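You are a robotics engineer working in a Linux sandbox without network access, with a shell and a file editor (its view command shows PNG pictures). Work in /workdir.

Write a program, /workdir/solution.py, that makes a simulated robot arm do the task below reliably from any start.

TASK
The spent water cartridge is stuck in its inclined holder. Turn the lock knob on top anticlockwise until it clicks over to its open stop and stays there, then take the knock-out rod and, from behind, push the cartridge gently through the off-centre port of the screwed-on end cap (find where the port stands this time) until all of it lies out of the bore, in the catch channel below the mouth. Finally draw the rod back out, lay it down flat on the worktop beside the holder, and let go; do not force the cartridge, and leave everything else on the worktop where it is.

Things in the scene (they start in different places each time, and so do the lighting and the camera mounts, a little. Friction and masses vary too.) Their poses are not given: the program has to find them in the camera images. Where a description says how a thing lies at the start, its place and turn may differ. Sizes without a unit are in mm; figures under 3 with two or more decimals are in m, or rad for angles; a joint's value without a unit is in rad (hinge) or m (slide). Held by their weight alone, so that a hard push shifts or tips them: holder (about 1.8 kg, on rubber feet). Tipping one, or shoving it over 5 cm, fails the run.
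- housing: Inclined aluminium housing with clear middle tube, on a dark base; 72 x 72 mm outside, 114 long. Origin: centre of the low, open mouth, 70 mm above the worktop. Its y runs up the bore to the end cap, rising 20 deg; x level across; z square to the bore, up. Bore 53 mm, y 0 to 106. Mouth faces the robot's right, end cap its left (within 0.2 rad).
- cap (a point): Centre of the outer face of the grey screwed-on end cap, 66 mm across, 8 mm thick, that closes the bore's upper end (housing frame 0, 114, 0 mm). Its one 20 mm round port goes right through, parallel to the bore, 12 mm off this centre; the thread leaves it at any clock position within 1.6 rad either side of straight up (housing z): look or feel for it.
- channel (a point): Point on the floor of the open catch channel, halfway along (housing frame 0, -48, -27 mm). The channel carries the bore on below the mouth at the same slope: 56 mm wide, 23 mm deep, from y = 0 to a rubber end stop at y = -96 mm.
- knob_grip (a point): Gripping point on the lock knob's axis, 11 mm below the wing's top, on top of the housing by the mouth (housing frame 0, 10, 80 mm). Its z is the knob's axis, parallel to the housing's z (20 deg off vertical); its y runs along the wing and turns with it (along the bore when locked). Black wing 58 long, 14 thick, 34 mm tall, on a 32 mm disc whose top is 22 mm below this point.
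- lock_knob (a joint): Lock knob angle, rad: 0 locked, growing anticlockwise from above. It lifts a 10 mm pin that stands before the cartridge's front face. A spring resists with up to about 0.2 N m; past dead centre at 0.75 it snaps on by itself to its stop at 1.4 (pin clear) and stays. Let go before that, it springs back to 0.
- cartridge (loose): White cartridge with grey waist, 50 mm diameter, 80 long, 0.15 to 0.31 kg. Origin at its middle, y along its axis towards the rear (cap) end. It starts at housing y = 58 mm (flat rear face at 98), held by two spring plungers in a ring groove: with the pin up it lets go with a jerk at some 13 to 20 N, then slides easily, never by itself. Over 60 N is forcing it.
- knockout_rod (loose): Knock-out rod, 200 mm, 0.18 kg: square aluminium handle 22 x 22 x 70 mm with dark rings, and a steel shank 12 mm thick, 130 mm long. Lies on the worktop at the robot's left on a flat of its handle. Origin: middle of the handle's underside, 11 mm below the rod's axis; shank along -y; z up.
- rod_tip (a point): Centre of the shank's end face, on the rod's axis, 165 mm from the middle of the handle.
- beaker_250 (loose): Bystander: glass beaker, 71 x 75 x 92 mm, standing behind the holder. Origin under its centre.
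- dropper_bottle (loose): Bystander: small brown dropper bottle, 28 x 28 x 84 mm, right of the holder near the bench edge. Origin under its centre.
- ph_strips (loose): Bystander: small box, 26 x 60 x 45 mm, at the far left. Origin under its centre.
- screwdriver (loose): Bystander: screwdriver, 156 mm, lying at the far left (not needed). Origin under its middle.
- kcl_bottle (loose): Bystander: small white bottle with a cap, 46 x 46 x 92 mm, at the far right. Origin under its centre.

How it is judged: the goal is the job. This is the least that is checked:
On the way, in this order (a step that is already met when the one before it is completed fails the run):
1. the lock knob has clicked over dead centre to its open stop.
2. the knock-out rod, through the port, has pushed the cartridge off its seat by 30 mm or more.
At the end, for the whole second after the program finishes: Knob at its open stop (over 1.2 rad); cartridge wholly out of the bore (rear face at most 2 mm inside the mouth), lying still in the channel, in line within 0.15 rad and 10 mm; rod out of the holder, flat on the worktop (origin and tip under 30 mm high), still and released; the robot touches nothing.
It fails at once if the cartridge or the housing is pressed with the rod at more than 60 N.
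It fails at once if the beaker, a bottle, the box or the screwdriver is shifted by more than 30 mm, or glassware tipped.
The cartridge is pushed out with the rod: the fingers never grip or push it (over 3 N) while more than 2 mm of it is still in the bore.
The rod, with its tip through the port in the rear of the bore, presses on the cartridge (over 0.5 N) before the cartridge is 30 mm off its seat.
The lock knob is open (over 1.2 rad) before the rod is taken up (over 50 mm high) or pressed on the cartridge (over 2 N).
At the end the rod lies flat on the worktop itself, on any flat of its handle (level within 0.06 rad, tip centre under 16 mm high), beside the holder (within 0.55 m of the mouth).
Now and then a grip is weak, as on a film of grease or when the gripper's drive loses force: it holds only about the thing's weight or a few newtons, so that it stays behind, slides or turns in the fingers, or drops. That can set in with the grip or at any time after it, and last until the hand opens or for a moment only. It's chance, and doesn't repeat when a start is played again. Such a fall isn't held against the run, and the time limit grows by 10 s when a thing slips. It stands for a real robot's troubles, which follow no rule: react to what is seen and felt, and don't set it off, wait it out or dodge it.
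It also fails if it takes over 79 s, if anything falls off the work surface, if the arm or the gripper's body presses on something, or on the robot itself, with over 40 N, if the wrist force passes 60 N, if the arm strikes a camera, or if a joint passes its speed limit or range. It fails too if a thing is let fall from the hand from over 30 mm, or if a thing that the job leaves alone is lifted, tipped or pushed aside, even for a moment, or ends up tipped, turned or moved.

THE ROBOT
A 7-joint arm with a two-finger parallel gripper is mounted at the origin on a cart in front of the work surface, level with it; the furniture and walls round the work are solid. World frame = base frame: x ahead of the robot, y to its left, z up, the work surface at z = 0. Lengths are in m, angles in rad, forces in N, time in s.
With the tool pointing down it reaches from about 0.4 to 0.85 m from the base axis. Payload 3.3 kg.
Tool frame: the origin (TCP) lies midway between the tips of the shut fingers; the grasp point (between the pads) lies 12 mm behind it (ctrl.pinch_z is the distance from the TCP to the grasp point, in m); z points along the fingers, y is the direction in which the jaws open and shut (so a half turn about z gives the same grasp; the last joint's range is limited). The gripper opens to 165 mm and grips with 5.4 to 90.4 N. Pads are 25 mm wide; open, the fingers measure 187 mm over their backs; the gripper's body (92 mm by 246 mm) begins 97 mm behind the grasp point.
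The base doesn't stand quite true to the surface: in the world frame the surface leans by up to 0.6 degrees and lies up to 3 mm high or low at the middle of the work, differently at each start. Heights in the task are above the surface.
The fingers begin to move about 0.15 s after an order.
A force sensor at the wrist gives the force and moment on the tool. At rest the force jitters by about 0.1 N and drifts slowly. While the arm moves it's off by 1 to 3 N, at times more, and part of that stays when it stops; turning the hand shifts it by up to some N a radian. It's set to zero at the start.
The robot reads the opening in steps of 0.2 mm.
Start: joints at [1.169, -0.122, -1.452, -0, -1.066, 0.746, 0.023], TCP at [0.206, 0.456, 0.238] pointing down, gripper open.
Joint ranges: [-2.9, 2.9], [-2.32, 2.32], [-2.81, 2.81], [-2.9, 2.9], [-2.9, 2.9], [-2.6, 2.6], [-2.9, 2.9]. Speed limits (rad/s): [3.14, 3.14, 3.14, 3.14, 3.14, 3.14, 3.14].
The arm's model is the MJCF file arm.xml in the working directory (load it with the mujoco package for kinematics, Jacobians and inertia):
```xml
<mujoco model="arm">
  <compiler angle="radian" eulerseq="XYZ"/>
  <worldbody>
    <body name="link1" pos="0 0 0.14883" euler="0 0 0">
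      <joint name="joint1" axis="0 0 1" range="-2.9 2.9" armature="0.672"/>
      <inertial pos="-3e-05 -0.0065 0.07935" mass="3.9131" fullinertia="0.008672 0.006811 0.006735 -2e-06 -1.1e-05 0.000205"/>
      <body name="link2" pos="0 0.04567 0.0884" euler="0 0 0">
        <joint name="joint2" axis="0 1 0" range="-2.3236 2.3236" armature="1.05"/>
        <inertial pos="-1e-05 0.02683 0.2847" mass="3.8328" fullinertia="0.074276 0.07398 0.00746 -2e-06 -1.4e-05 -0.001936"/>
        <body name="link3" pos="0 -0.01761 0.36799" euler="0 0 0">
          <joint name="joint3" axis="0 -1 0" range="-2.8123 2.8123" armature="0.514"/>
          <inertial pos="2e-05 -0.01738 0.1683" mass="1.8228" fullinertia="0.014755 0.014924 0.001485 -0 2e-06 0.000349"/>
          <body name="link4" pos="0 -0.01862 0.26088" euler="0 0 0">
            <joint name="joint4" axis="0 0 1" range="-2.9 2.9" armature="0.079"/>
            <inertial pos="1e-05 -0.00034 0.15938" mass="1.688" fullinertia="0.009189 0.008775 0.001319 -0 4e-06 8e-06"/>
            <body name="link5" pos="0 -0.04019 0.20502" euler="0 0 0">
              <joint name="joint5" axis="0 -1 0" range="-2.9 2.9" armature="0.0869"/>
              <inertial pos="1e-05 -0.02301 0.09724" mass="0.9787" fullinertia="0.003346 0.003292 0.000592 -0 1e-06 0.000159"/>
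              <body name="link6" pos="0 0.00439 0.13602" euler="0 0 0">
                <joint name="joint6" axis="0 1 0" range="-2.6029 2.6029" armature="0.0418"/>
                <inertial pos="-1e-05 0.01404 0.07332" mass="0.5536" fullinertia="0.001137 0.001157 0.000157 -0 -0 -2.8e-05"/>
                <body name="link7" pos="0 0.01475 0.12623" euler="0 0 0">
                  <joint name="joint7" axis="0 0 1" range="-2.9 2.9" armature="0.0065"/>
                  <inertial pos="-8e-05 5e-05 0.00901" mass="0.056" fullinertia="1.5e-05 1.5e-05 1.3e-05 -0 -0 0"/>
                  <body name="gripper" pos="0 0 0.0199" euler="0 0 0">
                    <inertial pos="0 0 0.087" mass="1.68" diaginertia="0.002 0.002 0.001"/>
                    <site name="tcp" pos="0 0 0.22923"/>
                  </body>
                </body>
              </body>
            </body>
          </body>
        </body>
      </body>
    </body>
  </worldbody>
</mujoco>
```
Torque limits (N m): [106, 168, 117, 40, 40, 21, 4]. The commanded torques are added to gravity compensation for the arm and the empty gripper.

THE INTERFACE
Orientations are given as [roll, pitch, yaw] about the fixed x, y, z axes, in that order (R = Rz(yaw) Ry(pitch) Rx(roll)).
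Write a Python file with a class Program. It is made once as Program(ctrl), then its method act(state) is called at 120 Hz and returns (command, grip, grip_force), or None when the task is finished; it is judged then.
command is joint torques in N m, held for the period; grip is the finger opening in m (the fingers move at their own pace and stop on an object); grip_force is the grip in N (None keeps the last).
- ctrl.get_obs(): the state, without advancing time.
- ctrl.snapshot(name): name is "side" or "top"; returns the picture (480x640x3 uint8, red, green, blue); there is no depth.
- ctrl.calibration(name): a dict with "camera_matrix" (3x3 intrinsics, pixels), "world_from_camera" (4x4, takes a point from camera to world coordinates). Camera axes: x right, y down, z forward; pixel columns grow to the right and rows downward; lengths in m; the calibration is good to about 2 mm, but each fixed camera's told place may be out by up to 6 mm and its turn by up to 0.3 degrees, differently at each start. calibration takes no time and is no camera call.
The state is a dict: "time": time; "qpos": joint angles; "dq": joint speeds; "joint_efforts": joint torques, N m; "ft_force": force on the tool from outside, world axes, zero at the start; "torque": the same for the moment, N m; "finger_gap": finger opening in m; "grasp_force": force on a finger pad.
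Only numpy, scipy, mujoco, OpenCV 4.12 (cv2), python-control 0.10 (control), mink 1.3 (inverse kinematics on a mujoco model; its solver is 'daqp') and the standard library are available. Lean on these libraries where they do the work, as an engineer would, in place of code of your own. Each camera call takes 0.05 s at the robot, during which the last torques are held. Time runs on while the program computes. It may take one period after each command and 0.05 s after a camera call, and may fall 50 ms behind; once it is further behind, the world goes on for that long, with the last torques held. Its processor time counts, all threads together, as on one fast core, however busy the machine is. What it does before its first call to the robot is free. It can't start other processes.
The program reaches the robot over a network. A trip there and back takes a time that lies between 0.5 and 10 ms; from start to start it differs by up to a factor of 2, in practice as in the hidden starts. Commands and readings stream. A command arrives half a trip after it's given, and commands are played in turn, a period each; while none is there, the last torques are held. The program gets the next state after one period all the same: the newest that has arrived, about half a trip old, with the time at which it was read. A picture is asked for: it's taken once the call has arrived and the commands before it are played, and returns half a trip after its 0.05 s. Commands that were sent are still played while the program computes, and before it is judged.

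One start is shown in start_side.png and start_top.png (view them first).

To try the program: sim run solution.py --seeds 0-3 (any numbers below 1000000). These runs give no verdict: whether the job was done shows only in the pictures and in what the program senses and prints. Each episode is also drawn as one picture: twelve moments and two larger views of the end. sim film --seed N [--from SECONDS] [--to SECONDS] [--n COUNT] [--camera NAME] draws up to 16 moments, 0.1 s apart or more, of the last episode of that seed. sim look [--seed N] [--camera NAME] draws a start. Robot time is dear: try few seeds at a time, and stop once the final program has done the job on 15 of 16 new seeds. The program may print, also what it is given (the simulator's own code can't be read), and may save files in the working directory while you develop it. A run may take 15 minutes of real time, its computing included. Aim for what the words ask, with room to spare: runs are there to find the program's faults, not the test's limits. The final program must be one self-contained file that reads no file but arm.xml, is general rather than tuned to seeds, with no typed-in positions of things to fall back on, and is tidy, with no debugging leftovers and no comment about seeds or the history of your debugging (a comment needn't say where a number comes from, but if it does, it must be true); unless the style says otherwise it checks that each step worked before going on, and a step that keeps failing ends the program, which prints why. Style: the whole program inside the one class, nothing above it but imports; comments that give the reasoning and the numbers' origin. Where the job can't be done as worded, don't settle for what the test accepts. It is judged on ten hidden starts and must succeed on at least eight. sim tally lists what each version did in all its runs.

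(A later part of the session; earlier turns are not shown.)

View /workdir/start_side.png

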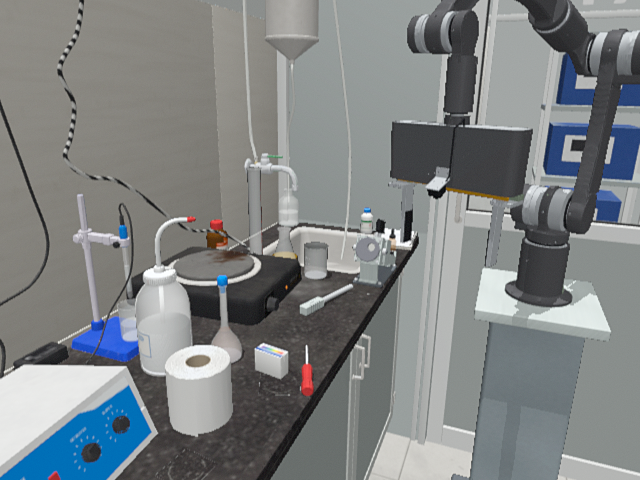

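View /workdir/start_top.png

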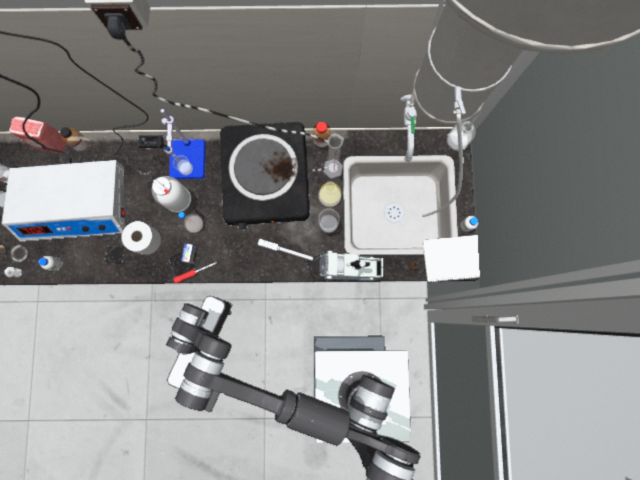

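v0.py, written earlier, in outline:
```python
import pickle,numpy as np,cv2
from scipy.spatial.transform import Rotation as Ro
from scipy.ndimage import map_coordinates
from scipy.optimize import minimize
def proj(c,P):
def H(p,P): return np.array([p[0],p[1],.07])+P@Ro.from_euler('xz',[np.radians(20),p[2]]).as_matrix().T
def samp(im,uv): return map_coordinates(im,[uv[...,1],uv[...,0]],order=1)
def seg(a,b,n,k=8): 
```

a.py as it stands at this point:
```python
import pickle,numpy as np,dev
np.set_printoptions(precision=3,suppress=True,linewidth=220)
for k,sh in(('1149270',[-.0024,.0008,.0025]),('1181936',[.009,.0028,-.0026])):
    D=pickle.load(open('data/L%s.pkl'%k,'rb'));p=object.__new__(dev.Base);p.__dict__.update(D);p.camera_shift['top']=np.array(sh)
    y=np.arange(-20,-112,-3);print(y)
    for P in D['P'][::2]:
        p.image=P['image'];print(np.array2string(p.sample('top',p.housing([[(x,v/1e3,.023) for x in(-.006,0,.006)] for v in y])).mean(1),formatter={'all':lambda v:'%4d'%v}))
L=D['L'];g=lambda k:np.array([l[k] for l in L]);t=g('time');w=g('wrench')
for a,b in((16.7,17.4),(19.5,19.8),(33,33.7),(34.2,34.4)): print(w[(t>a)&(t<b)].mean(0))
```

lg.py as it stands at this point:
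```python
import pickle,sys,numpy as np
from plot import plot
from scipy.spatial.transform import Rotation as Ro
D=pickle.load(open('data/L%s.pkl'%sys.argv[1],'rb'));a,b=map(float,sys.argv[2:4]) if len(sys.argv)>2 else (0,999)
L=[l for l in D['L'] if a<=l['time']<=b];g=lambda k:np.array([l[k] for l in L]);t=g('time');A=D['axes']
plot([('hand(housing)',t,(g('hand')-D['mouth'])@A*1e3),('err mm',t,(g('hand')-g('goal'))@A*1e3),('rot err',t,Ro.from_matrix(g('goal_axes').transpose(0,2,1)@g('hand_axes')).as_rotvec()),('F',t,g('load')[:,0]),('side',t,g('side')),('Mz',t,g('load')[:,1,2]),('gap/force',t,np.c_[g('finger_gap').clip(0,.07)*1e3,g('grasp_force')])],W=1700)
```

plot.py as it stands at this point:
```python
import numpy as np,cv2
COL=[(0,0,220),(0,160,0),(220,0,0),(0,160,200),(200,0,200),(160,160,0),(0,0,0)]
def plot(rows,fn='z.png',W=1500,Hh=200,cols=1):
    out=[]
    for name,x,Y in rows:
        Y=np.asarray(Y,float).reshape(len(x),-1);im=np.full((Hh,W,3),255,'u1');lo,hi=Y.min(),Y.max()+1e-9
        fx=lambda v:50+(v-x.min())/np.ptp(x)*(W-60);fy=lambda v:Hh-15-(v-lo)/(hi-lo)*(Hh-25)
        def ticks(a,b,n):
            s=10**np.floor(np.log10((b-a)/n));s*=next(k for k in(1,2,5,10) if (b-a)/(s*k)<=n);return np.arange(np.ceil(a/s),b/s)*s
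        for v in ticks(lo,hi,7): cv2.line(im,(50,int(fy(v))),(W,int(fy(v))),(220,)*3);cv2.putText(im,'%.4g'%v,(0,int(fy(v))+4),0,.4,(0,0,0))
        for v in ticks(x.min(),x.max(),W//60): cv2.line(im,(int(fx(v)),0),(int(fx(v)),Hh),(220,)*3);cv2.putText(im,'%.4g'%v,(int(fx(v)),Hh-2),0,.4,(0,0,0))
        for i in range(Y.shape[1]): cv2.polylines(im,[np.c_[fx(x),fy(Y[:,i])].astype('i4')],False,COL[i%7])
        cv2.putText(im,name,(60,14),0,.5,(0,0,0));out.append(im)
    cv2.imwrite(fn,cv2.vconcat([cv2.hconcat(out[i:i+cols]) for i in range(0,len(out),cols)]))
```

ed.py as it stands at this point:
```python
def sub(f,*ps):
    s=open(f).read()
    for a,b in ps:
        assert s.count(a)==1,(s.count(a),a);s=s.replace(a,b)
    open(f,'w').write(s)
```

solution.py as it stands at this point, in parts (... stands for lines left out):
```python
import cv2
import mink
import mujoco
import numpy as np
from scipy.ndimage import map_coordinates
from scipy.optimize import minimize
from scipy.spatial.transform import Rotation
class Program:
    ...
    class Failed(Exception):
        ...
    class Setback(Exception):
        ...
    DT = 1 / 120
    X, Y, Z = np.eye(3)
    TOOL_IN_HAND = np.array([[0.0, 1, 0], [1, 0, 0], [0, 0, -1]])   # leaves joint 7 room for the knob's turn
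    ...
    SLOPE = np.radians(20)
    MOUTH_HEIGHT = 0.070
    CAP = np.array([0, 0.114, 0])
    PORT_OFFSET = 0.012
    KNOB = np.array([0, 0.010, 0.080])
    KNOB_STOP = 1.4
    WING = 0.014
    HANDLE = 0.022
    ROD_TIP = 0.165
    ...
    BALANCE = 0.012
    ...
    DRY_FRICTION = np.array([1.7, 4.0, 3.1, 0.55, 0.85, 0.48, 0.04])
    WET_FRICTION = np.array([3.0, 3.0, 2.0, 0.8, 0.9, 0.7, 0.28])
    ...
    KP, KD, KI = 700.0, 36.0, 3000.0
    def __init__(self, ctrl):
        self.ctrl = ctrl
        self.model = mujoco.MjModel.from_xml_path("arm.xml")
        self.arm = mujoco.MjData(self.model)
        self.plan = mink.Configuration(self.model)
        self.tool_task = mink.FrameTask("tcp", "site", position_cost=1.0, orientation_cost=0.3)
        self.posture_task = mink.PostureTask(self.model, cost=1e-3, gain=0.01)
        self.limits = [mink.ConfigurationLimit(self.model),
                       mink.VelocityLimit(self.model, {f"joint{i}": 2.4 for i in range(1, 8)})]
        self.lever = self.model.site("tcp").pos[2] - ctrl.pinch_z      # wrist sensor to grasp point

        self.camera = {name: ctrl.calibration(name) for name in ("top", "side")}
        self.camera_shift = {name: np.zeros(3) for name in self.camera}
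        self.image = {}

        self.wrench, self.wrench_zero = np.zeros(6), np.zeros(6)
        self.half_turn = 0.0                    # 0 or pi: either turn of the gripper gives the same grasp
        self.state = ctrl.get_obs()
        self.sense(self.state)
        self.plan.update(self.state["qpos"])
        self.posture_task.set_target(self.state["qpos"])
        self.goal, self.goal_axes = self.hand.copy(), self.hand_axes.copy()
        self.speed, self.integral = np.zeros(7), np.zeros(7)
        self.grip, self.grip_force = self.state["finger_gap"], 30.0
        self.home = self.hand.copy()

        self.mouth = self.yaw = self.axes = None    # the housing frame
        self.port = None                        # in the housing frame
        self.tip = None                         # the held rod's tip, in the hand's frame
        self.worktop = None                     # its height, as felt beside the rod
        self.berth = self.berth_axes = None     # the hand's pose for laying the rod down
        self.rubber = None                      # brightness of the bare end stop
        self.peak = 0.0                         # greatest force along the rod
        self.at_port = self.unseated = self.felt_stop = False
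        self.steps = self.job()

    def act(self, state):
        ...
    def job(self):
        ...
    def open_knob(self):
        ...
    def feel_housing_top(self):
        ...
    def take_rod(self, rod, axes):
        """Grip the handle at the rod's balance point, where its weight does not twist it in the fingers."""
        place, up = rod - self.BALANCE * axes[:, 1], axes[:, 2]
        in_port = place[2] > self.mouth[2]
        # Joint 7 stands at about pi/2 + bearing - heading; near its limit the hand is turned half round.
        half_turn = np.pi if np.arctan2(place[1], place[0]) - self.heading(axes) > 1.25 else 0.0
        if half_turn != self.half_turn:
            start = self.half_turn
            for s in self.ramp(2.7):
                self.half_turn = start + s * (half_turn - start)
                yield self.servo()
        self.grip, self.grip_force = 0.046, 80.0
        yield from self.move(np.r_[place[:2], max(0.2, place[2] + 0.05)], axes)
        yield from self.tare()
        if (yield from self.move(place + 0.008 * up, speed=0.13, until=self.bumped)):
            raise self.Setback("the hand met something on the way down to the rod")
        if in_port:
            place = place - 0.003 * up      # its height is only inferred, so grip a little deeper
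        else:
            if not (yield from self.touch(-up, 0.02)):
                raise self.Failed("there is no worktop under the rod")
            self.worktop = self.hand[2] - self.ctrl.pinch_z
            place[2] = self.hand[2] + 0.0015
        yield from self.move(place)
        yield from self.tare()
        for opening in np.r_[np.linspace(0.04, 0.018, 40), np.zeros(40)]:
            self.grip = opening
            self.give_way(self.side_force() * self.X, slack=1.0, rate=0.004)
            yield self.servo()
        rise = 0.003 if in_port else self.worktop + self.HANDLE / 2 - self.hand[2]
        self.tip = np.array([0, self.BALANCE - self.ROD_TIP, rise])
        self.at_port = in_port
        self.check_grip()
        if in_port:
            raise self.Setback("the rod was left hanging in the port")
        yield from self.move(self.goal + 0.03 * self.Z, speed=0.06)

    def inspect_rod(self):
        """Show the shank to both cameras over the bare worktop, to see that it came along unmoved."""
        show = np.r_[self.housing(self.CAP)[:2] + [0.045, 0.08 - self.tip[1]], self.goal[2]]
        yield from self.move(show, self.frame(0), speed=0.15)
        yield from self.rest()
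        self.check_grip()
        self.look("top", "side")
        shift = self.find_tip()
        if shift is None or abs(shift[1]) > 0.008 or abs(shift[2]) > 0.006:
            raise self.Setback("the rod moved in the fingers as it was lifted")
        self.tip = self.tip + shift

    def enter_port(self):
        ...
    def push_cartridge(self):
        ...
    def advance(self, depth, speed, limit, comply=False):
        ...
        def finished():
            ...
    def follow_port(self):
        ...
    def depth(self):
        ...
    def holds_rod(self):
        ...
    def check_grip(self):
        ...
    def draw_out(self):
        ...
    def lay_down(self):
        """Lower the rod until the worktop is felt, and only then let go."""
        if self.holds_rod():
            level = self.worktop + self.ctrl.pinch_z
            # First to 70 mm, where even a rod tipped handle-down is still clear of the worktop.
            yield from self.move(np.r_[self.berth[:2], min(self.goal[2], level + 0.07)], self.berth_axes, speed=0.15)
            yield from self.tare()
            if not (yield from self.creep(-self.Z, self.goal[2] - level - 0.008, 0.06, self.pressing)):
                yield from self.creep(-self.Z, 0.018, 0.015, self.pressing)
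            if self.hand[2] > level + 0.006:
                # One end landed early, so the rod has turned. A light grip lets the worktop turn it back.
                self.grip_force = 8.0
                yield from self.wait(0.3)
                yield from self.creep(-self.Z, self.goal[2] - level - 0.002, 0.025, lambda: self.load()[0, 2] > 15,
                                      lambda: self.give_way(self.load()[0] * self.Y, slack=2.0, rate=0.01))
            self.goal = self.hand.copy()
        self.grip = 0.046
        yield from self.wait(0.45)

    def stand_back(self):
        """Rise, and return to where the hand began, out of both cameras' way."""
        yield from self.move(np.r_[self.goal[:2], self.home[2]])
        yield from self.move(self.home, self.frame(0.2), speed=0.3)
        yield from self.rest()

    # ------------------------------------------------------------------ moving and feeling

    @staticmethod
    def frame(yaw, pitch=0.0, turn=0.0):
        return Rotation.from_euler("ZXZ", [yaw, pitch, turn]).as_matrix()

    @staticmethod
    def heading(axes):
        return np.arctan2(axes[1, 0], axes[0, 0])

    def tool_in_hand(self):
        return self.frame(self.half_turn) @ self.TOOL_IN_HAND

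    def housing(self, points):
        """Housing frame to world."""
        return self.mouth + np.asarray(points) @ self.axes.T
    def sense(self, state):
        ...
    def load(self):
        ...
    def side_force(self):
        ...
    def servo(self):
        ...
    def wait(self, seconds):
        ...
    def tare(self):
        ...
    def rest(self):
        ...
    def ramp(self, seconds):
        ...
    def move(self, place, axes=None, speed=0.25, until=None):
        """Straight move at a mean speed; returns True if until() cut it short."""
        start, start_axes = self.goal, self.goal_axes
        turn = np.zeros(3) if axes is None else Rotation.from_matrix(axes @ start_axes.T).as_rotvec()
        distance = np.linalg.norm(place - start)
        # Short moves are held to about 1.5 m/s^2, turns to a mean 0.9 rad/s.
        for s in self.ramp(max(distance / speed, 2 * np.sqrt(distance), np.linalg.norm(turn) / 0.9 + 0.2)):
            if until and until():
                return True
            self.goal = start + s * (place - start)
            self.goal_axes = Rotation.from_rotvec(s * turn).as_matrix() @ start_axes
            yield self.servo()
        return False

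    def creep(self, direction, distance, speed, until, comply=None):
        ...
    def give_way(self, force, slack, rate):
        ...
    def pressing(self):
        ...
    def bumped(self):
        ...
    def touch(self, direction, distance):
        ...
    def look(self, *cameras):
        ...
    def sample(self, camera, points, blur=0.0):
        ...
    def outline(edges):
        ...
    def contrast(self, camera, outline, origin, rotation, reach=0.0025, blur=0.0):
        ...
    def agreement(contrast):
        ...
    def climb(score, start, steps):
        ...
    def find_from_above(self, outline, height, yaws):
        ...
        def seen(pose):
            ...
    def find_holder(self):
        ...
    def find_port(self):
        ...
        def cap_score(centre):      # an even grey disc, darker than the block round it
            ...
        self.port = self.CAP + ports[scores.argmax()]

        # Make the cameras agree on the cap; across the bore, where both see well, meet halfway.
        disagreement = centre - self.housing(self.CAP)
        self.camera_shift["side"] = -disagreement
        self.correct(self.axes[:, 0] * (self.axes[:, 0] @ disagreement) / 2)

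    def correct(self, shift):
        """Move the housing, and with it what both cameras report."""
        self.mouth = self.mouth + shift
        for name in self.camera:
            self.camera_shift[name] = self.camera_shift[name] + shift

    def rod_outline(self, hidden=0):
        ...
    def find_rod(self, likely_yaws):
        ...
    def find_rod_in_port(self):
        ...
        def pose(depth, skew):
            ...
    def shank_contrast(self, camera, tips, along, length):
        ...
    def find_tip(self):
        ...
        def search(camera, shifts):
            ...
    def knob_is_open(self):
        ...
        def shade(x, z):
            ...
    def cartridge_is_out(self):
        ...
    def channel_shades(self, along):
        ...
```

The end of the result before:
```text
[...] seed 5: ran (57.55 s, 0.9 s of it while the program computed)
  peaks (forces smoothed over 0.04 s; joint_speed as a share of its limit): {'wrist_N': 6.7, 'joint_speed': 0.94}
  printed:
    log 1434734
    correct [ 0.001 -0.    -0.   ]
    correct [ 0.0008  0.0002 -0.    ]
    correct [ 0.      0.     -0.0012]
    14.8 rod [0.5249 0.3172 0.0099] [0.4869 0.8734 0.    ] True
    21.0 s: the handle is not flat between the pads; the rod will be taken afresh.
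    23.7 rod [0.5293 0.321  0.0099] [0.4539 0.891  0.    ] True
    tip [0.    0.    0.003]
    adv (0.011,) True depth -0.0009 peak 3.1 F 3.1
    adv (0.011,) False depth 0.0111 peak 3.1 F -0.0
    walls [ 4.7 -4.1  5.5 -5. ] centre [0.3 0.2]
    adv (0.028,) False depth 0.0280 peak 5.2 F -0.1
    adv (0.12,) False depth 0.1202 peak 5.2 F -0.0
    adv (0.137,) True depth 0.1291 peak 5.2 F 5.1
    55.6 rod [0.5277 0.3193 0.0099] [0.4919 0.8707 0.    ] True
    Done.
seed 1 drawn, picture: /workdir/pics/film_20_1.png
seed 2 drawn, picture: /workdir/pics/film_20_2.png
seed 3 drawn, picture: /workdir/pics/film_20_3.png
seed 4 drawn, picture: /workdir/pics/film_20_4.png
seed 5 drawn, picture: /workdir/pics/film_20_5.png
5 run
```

```bash
cd /workdir; cat > a.py <<'E'
import pickle,numpy as np,cv2
from v0 import proj
np.set_printoptions(precision=3,suppress=True,linewidth=220);R=[]
for k in('1366978','1366016','1094537','1244850','1434734'):
    D=pickle.load(open('data/L%s.pkl'%k,'rb'));L=D['L'];g=lambda k:np.array([l[k] for l in L]);v=abs(g('dq'));i=v.max(1).argmax();print(k,L[i]['time'],L[i]['names'],L[i]['dq'],L[i]['qpos'],g('qpos')[:,6].max())
    P=D['P'][-2];tip=P['hand']+P['hand_axes']@[0,-.153,-.002];uv=proj(D['camera']['side'],np.array([tip,tip+[0,.05,0],tip+[0,.2,0]])-D['camera_shift']['side']);o=uv[0].astype(int)-[40,25]
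    a=cv2.cvtColor(cv2.resize(P['image']['side'][o[1]:o[1]+65,o[0]:o[0]+65],None,fx=8,fy=8,interpolation=cv2.INTER_CUBIC).clip(0,255).astype('u1'),8)
    for u in uv: cv2.circle(a,tuple(((u-o+.5)*8).astype(int)),3,(0,0,255),-1)
    R.append(a)
cv2.imwrite('side.png',cv2.vconcat([cv2.hconcat(R[:3]),cv2.hconcat(R[2:])]))
E
python a.py; python lg.py 1434734 16 30
```

View /workdir/z.png

View /workdir/side.png

```text
1366978 15.3 ['job', 'take_rod', 'move'] [ 1.401  0.782  0.777 -0.736  0.29   0.188  1.707] [ 0.19  -0.204 -1.652  0.204 -1.02   0.594  2.003] 2.5423587623273596
1366016 15.575 ['job', 'take_rod', 'move'] [ 1.538  0.63   0.659 -0.68   0.185  0.214  0.414] [ 0.238 -0.212 -1.657  0.195 -1.031  0.604  1.772] 2.5386802598913882
1094537 11.4583 ['job', 'feel_housing_top', 'move'] [ 0.179 -0.097 -0.093  0.017 -0.023 -0.072  1.498] [-0.331 -0.224 -1.656  0.335 -1.101  0.728  0.572] 2.540549610341324
1244850 11.3833 ['job', 'feel_housing_top', 'move'] [ 0.178 -0.087 -0.082  0.02  -0.013 -0.066  1.498] [-0.352 -0.216 -1.653  0.331 -1.1    0.733  0.508] 2.5418093685637997
1434734 15.55 ['job', 'take_rod', 'move'] [ 1.358  1.799  2.193 -0.614 -2.897 -2.53   2.125] [ 0.25  -0.119 -1.546  0.17  -1.191  0.461  2.076] 2.635749241773572
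```

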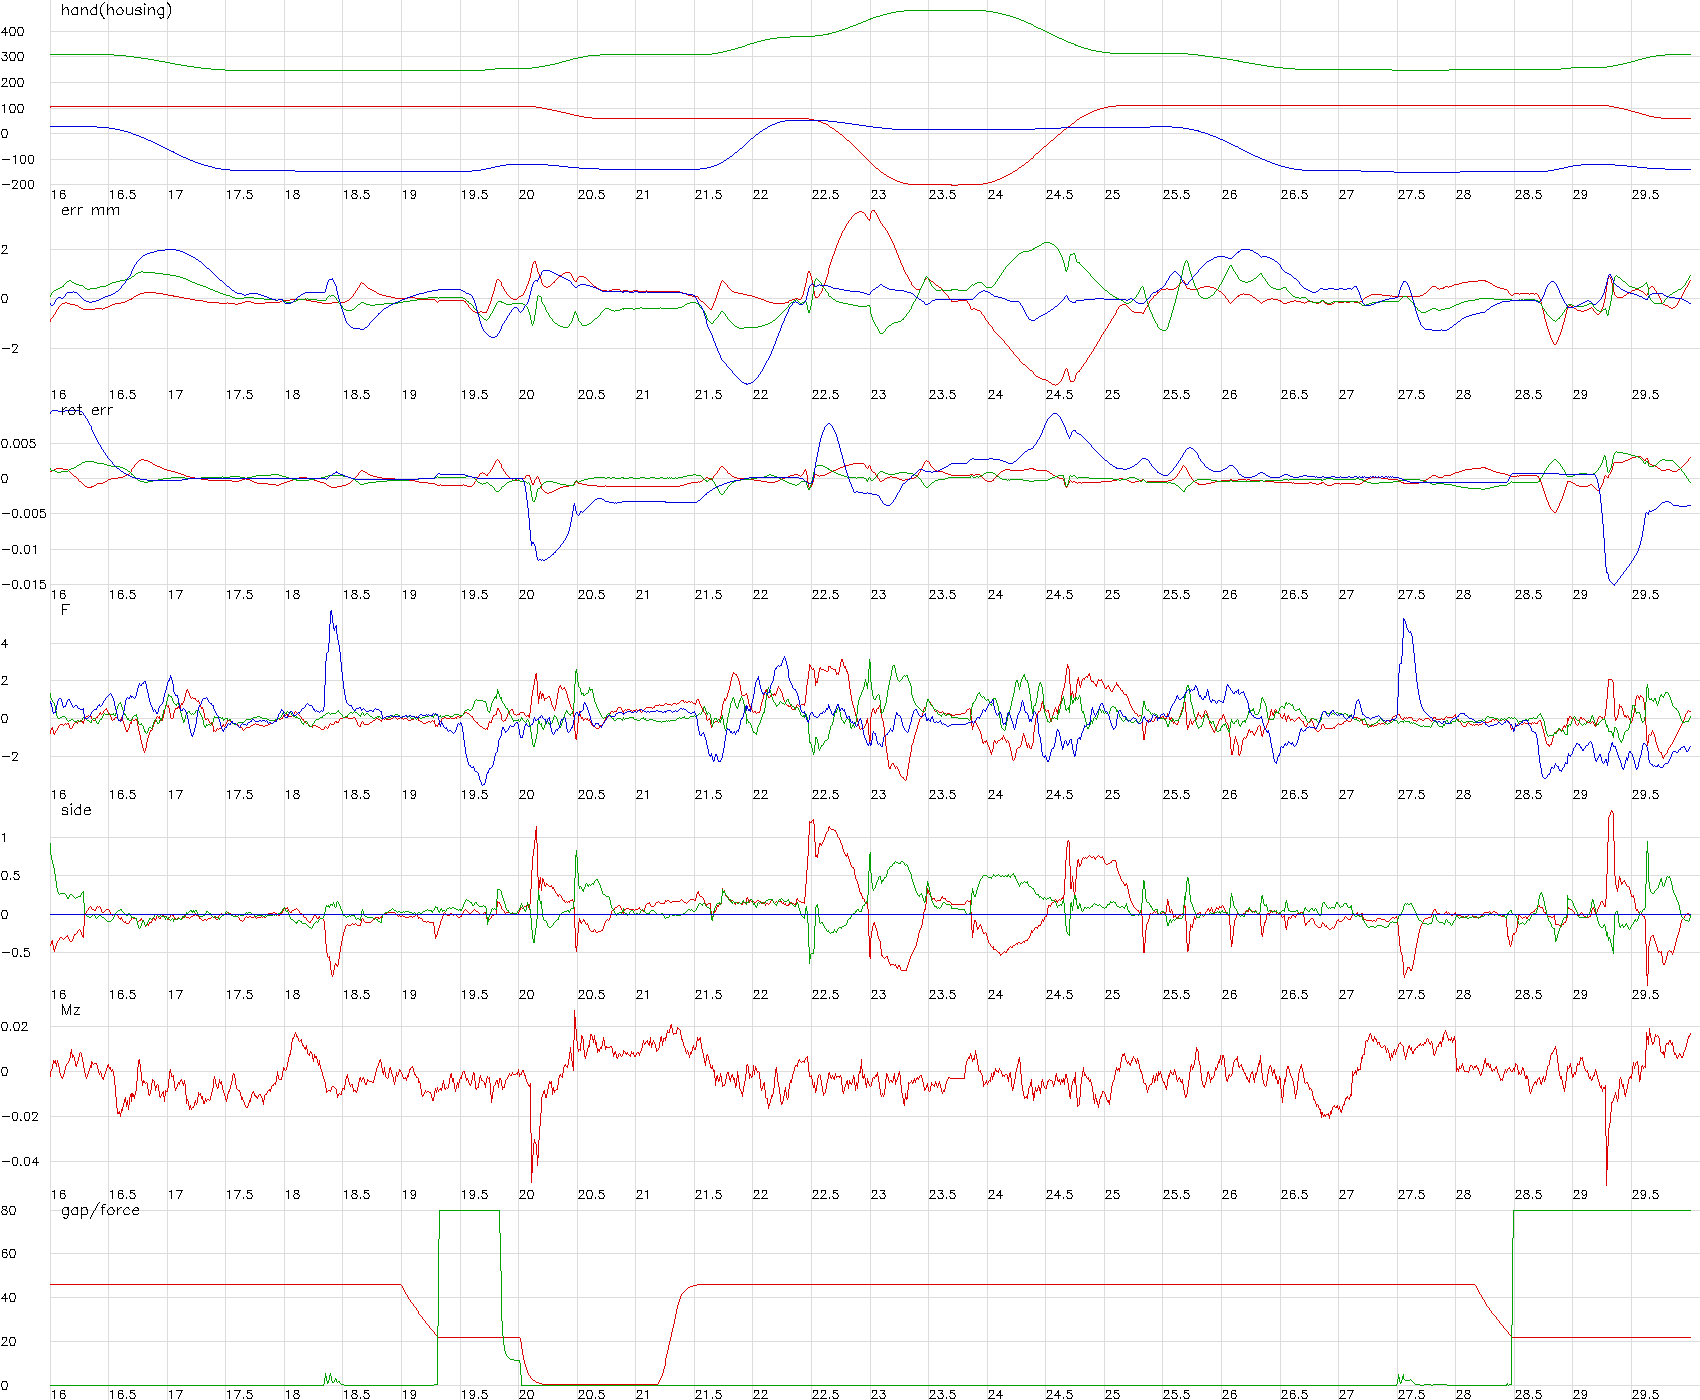

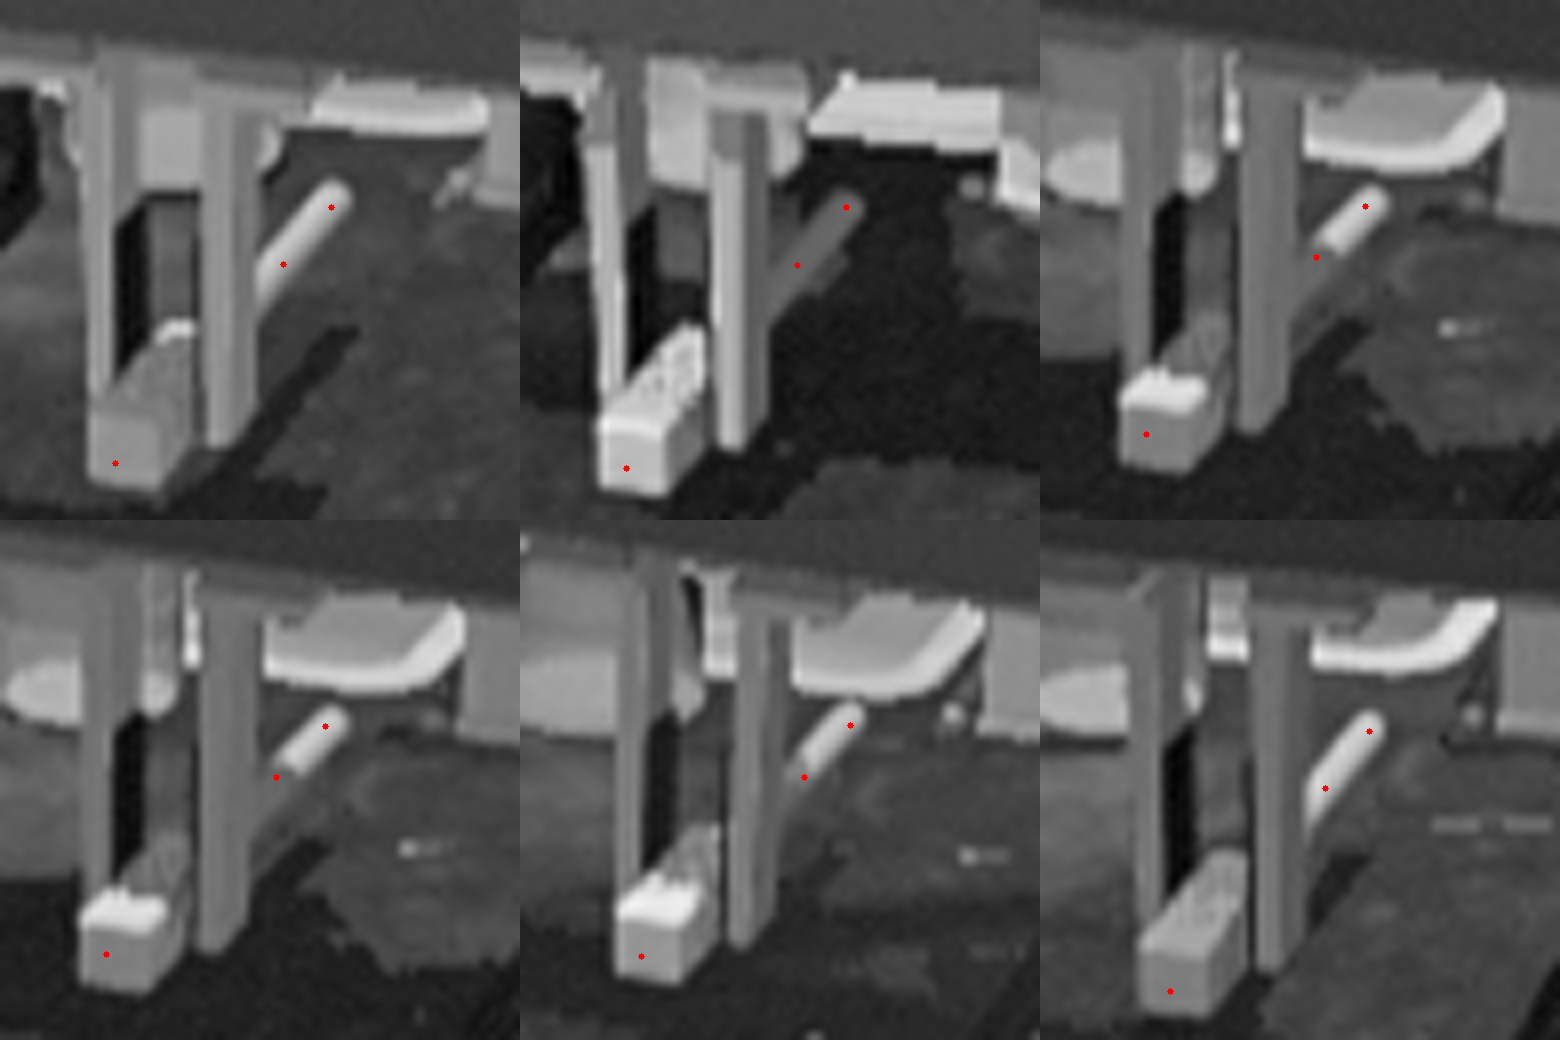

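```bash
cd /workdir; cat > a.py <<'E'
import pickle,numpy as np
from plot import plot
R=[]
for k in('1366978','1366016','1094537','1244850','1434734'):
    D=pickle.load(open('data/L%s.pkl'%k,'rb'));L=D['L'];g=lambda k:np.array([l[k] for l in L]);t=g('time');v=g('dq')
    R+=[('d2v '+k,t[2:],np.diff(v,2,axis=0))]
    dt=np.diff(t);print([(round(a,2),round(b*120,2)) for a,b in zip(t.tolist(),dt.tolist()) if abs(b*120-1)>.05])
k=(t>15.1)&(t<15.9)
R+=[('dq',t[k],v[k]),('link',t[k],np.diff(g('qpos'),axis=0,prepend=0)[k]*120),('eff',t[k],g('joint_efforts')[k])]
plot(R,W=900,Hh=300,cols=2)
E
python a.py
```

View /workdir/z.png

```text
[(0.26, 29.0), (10.69, 7.0), (14.7, 24.0), (20.86, 13.01)]
[(0.26, 26.0), (10.72, 7.0), (14.96, 22.01), (23.68, 13.0), (29.78, 13.01)]
[(0.26, 33.0), (10.54, 7.0), (15.17, 16.0), (21.86, 13.01)]
[(0.26, 27.0), (10.49, 7.0), (14.46, 20.0), (20.65, 13.0)]
[(0.26, 35.0), (10.56, 7.01), (14.85, 27.0), (23.7, 13.0), (30.16, 13.01)]
```

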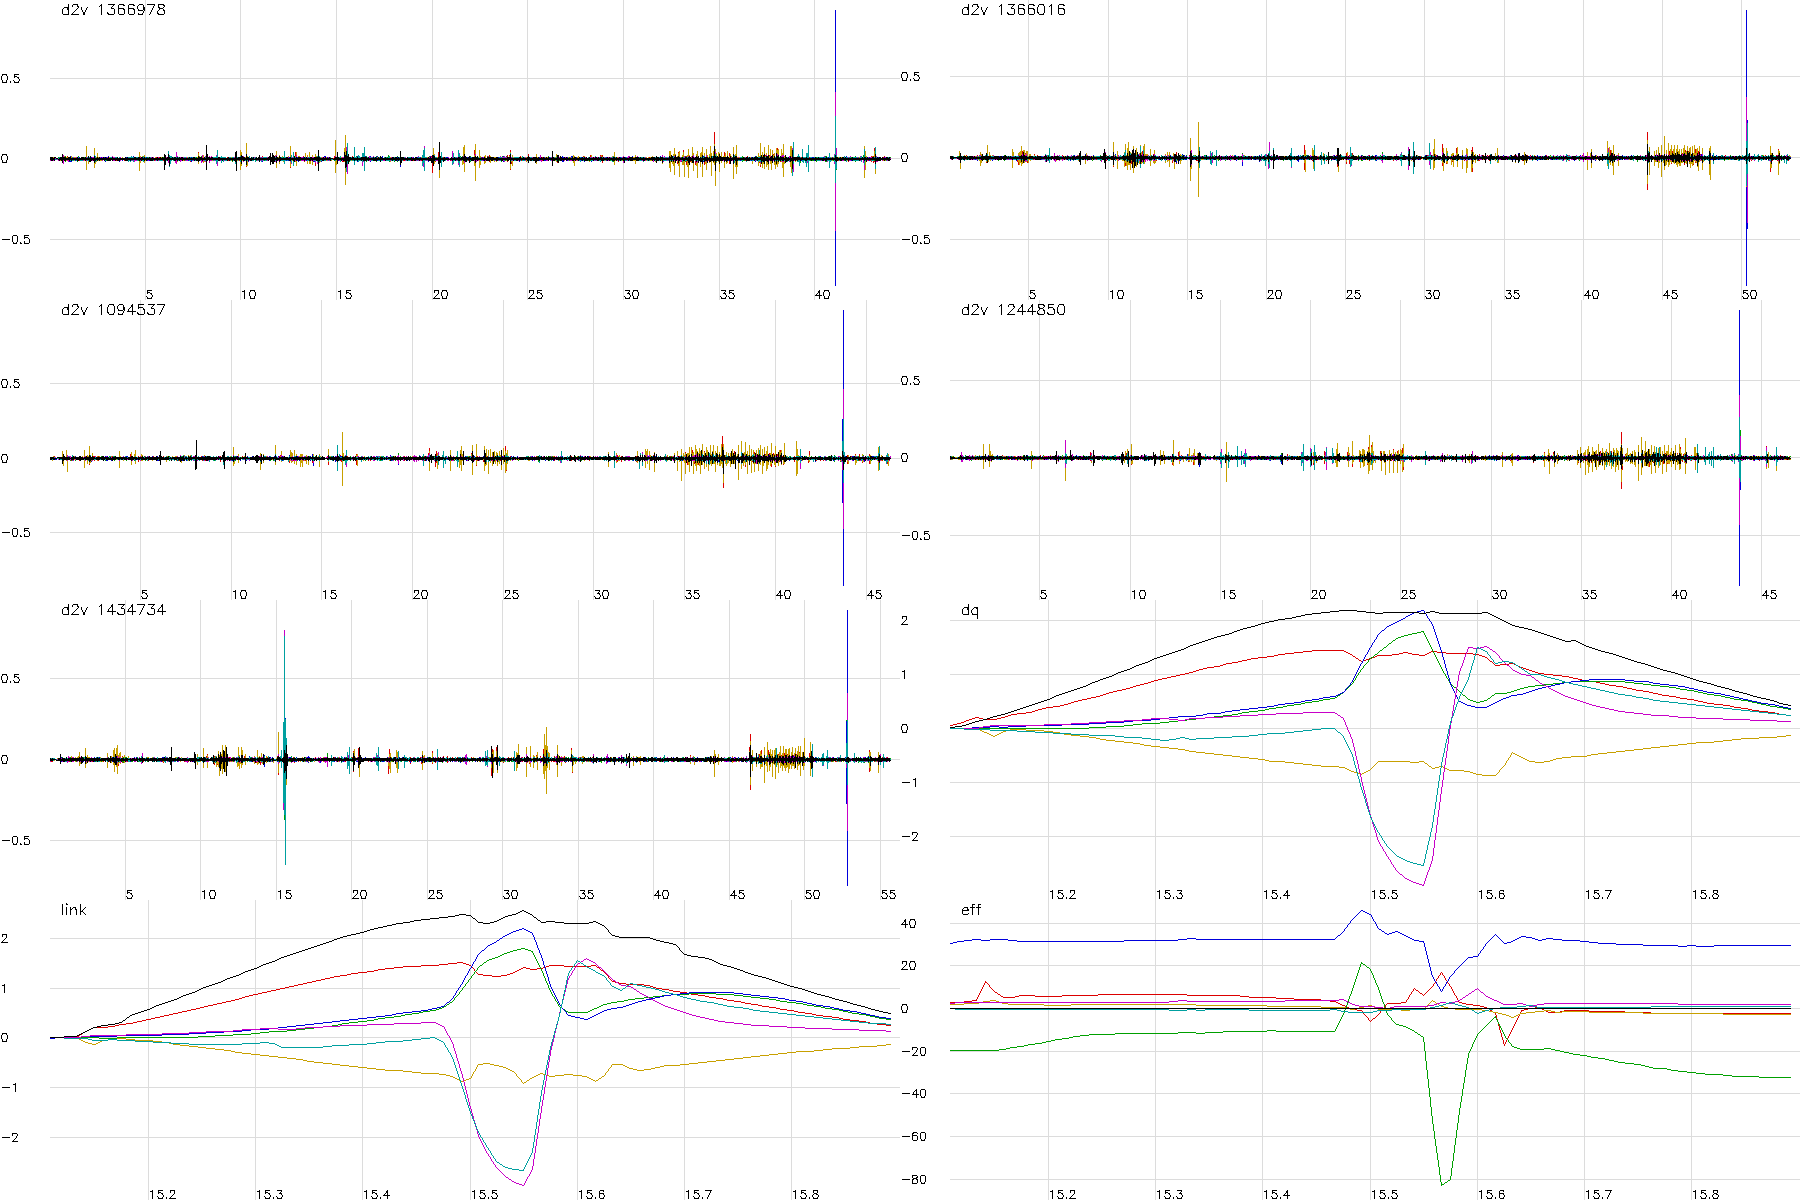

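```bash
cd /workdir; python - <<'E'
from ed import sub
sub('solution.py',
("""        # Short moves are held to about 1.5 m/s^2, turns to a mean 0.9 rad/s.
        for s in self.ramp(max(distance / speed, 2 * np.sqrt(distance), np.linalg.norm(turn) / 0.9 + 0.2)):
""","""        # The wrist makes the turn and also undoes the base's swing; it is held to a mean 0.9 rad/s.
        # Short moves are held to about 1.5 m/s^2.
        wrist = np.linalg.norm(turn - (self.bearing(place) - self.bearing(start)) * self.Z)
        for s in self.ramp(max(distance / speed, 2 * np.sqrt(distance), wrist / 0.9 + 0.2)):
"""),
("np.arctan2(place[1], place[0]) - self","self.bearing(place) - self"),
("    def tool_in_hand(",'''    @staticmethod
    def bearing(place):
        return np.arctan2(place[1], place[0])

    def tool_in_hand('''),
("cost=1e-3, gain","cost=5e-3, gain"),
("            self.goal = self.hand.copy()\n","            yield from self.move(self.hand)     # take the pressure off\n"),
("""        if self.holds_rod():
            level = self.worktop + self.ctrl.pinch_z
""","""        level = self.worktop + self.ctrl.pinch_z
        if self.holds_rod() and self.goal[2] > level + 0.006:
"""),
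("self.worktop = None                     # its height, as felt beside the rod","self.worktop = 0.0                      # its height; felt anew beside the rod at each grasp"),
("""        if shift is None or abs(shift[1]) > 0.008 or abs(shift[2]) > 0.006:
            raise self.Setback("the rod moved in the fingers as it was lifted")
        self.tip = self.tip + shift
""","""        # The shank's lit top makes it look up to 5 mm high, so the height serves only as a check.
        if shift is None or abs(shift[1]) > 0.008 or not -0.005 < shift[2] < 0.009:
            raise self.Setback("the rod moved in the fingers as it was lifted")
        self.tip = self.tip + shift * self.Y
"""))
sub('dev.part',("PROBE=1","PROBE=0\nINJ={'1213985':lambda s,n:'enter_port' in n and s.hand[2]>.1,'1143419':lambda s,n:'advance' in n and s.depth()>.015,'1451099':lambda s,n:'advance' in n and s.depth()>.06,'1369550':lambda s,n:'draw_out' in n and s.depth()<.12,'1328203':lambda s,n:'draw_out' in n and s.depth()<.04}"),
("        if r is None: pickle","""        if s.key in INJ and not hasattr(s,'ti') and INJ[s.key](s,names): s.ti=st['time'];print('INJECT',s.ti)
        if r and hasattr(s,'ti') and st['time']<s.ti+.3: r=(r[0],.0235,r[2])
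        if r is None: pickle"""),
("    def correct(s","""    def find_rod_in_port(s):
        r=super().find_rod_in_port();print('inport',r[0][0],r[0][1][:,1],r[1]);return r
    def find_from_above(s,*a):
        r=super().find_from_above(*a);print('above',r[0],'%.3f %.2f'%r[1:]);return r
    def correct(s"""))
E
cat solution.py dev.part > dev.py; sim run dev.py --seeds 6-10
```

```text
seed 6: ran (48.51 s, 0.75 s of it while the program computed)
  peaks (forces smoothed over 0.04 s; joint_speed as a share of its limit): {'wrist_N': 5.31, 'joint_speed': 0.58}
  printed:
    log 1213985
    above [0.4422 0.0453 0.07  ] -0.053 0.92
    correct [-0.0005  0.     -0.    ]
    correct [-0.0015  0.0062  0.    ]
    correct [ 0.     -0.      0.0015]
    above [0.4875 0.3521 0.0145] -0.254 1.00
    13.7 rod [0.4875 0.3521 0.0145] [0.2517 0.9678 0.    ] True
    tip [0.     0.0005 0.0048]
    INJECT 20.2833
    21.7 s: the handle is not flat between the pads; the rod will be taken afresh.
    above [0.4567 0.3391 0.0145] -0.039 1.00
    24.0 rod [0.4567 0.3391 0.0145] [0.0394 0.9992 0.    ] True
    tip [ 0.     -0.0005  0.0033]
    adv (0.011,) False depth 0.0111 peak 0.4 F 0.1
    adv (0.028,) False depth 0.0280 peak 4.5 F 0.1
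    adv (0.12,) False depth 0.1201 peak 4.5 F 0.2
    adv (0.137,) True depth 0.1274 peak 5.3 F 5.3
    above [0.4905 0.3665 0.0145] -0.252 1.00
    46.7 rod [0.4905 0.3665 0.0145] [0.2496 0.9684 0.    ] True
    Done.
seed 7: ran (50.98 s, 0.69 s of it while the program computed)
  peaks (forces smoothed over 0.04 s; joint_speed as a share of its limit): {'wrist_N': 6.46, 'joint_speed': 0.5}
  printed:
    log 1143419
    above [0.4418 0.0414 0.07  ] -0.088 0.94
    correct [0. 0. 0.]
    correct [-0.0048  0.0002  0.    ]
    correct [-0.    -0.     0.001]
    above [0.5266 0.3722 0.012 ] -0.043 1.00
    13.8 rod [0.5266 0.3722 0.012 ] [0.0427 0.9991 0.    ] True
    tip [-0.      0.0005 -0.0002]
    adv (0.011,) False depth 0.0110 peak 0.5 F 0.0
    INJECT 23.35
    23.5 s: the grip has gone weak; the rod will be taken afresh.
    above [0.4158 0.3433 0.012 ] 0.245 1.00
    26.2 rod [0.4158 0.3433 0.012 ] [-0.2428  0.9701  0.    ] True
    tip [ 0.    -0.001  0.   ]
    adv (0.011,) False depth 0.0111 peak 0.8 F 0.1
    adv (0.028,) False depth 0.0280 peak 4.7 F -0.0
    adv (0.12,) False depth 0.1201 peak 4.7 F 0.1
    adv (0.137,) True depth 0.1309 peak 5.0 F 5.0
    above [0.5262 0.3751 0.012 ] -0.043 1.00
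    49.2 rod [0.5262 0.3751 0.012 ] [0.0427 0.9991 0.    ] True
    Done.
seed 8: ran (41.89 s, 1.12 s of it while the program computed)
  peaks (forces smoothed over 0.04 s; joint_speed as a share of its limit): {'wrist_N': 12.7, 'joint_speed': 0.54}
  printed:
    log 1451099
    above [0.4326 0.0279 0.07  ] -0.192 0.91
    correct [ 0.0005 -0.      0.    ]
    correct [0.0002 0.0043 0.    ]
    correct [ 0.     -0.     -0.0011]
    above [0.4565 0.3255 0.0114] 0.094 1.00
    14.0 rod [0.4565 0.3255 0.0114] [-0.094   0.9956  0.    ] True
    tip [ 0.     -0.0005  0.    ]
    adv (0.011,) False depth 0.0110 peak 0.8 F 0.0
    adv (0.028,) False depth 0.0281 peak 5.7 F 0.1
    INJECT 25.9667
    26.1 s: the grip has gone weak; the rod will be taken afresh.
    above [0.4763 0.2364 0.0114] -0.226 0.69
    above [0.6676 0.0457 0.0114] 1.566 0.85
    inport [0.4625 0.2292 0.119 ] [0.209  0.9711 0.1153] 0.99978596
    29.0 rod [0.4625 0.2292 0.119 ] [0.209  0.9711 0.1153] False
    33.1 s: the rod was left hanging in the port; the rod will be taken afresh.
    above [0.4558 0.3516 0.0114] 0.087 1.00
    40.2 rod [0.4558 0.3516 0.0114] [-0.0869  0.9962  0.    ] True
    Done.
seed 9: ran (54.44 s, 1.18 s of it while the program computed)
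  peaks (forces smoothed over 0.04 s; joint_speed as a share of its limit): {'wrist_N': 5.35, 'joint_speed': 0.52}
  printed:
    log 1369550
    above [0.4478 0.0307 0.07  ] -0.070 0.92
    correct [-0.001 -0.     0.   ]
    correct [-0.0061  0.0002 -0.    ]
    correct [0.     0.     0.0004]
    above [0.5286 0.4558 0.0115] -0.286 1.00
    13.8 rod [0.5286 0.4558 0.0115] [0.2824 0.9593 0.    ] True
    tip [ 0.     -0.001   0.0048]
    adv (0.011,) False depth 0.0110 peak 0.8 F 0.5
    adv (0.028,) False depth 0.0280 peak 5.0 F 5.0
    25.8 s: the cartridge was not felt to let go; the rod will be taken afresh.
    INJECT 25.775
    above [0.4293 0.0925 0.0115] -0.146 0.60
    above [0.4444 0.3226 0.0115] 0.266 1.00
    28.7 rod [0.4444 0.3226 0.0115] [-0.2629  0.9648  0.    ] True
    tip [ 0.     -0.0005  0.0048]
    adv (0.011,) False depth 0.0111 peak 5.0 F 0.5
    adv (0.028,) False depth 0.0281 peak 4.4 F -0.1
    adv (0.12,) False depth 0.1200 peak 4.4 F 0.0
    adv (0.137,) True depth 0.1289 peak 5.1 F 5.1
    above [0.5296 0.4562 0.0115] -0.288 1.00
    52.7 rod [0.5296 0.4562 0.0115] [0.2842 0.9588 0.    ] True
    Done.
seed 10: ran (75.54 s, 3.79 s of it while the program computed)
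  peaks (forces smoothed over 0.04 s; joint_speed as a share of its limit): {'wrist_N': 5.75, 'joint_speed': 0.61}
  printed:
    log 1328203
    above [ 0.4323 -0.0009  0.07  ] 0.043 0.95
    correct [ 0.001 -0.    -0.   ]
    correct [-0.0007 -0.0015  0.    ]
    correct [-0.      0.      0.0031]
    above [0.4677 0.4148 0.0134] -0.075 1.00
    13.4 rod [0.4677 0.4148 0.0134] [0.0748 0.9972 0.    ] True
    19.7 s: the handle is not flat between the pads; the rod will be taken afresh.
    above [0.4697 0.4129 0.0134] -0.080 1.00
    22.4 rod [0.4697 0.4129 0.0134] [0.0802 0.9968 0.    ] True
    tip [ 0.    -0.001  0.002]
    adv (0.011,) False depth 0.0110 peak 0.9 F -0.4
    adv (0.028,) False depth 0.0280 peak 4.0 F 4.0
    33.8 s: the cartridge was not felt to let go; the rod will be taken afresh.
    INJECT 33.8333
    above [0.4943 0.0145 0.0134] -0.054 0.64
    above [0.6677 0.0456 0.0134] 1.572 0.80
    inport [0.4206 0.1395 0.1275] [0.0387 0.9489 0.3131] 0.35438251
    36.7 rod [0.6677 0.0456 0.0134] [-1.     -0.0009  0.    ] False
    44.1 s: the handle is not flat between the pads; the rod will be taken afresh.
    above [0.4944 0.0148 0.0134] -0.056 0.64
    above [0.667  0.0456 0.0134] 1.573 0.80
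    inport [0.419  0.14   0.1252] [-0.0021  0.9662  0.2578] 0.38019192
    48.7 rod [0.667  0.0456 0.0134] [-1.     -0.0019  0.    ] False
    56.1 s: the handle is not flat between the pads; the rod will be taken afresh.
    above [0.4943 0.0142 0.0134] -0.053 0.64
    above [0.6681 0.0455 0.0134] 1.571 0.79
    inport [0.419  0.14   0.1252] [-0.0021  0.9662  0.2578] 0.36618984
    60.7 rod [0.6681 0.0455 0.0134] [-1. -0.  0.] False
    68.1 s: the handle is not flat between the pads; the rod will be taken afresh.
    above [0.4943 0.0143 0.0134] -0.054 0.64
    above [0.6666 0.0456 0.0134] 1.572 0.80
    inport [0.419  0.14   0.1252] [-0.0021  0.9662  0.2578] 0.36673534
    72.7 rod [0.6666 0.0456 0.0134] [-1.     -0.0014  0.    ] False
    Giving up: the cartridge is not out after five tries.
seed 6 drawn, picture: /workdir/pics/film_25_6.png
seed 7 drawn, picture: /workdir/pics/film_25_7.png
seed 8 drawn, picture: /workdir/pics/film_25_8.png
seed 9 drawn, picture: /workdir/pics/film_25_9.png
seed 10 drawn, picture: /workdir/pics/film_25_10.png
5 run
```

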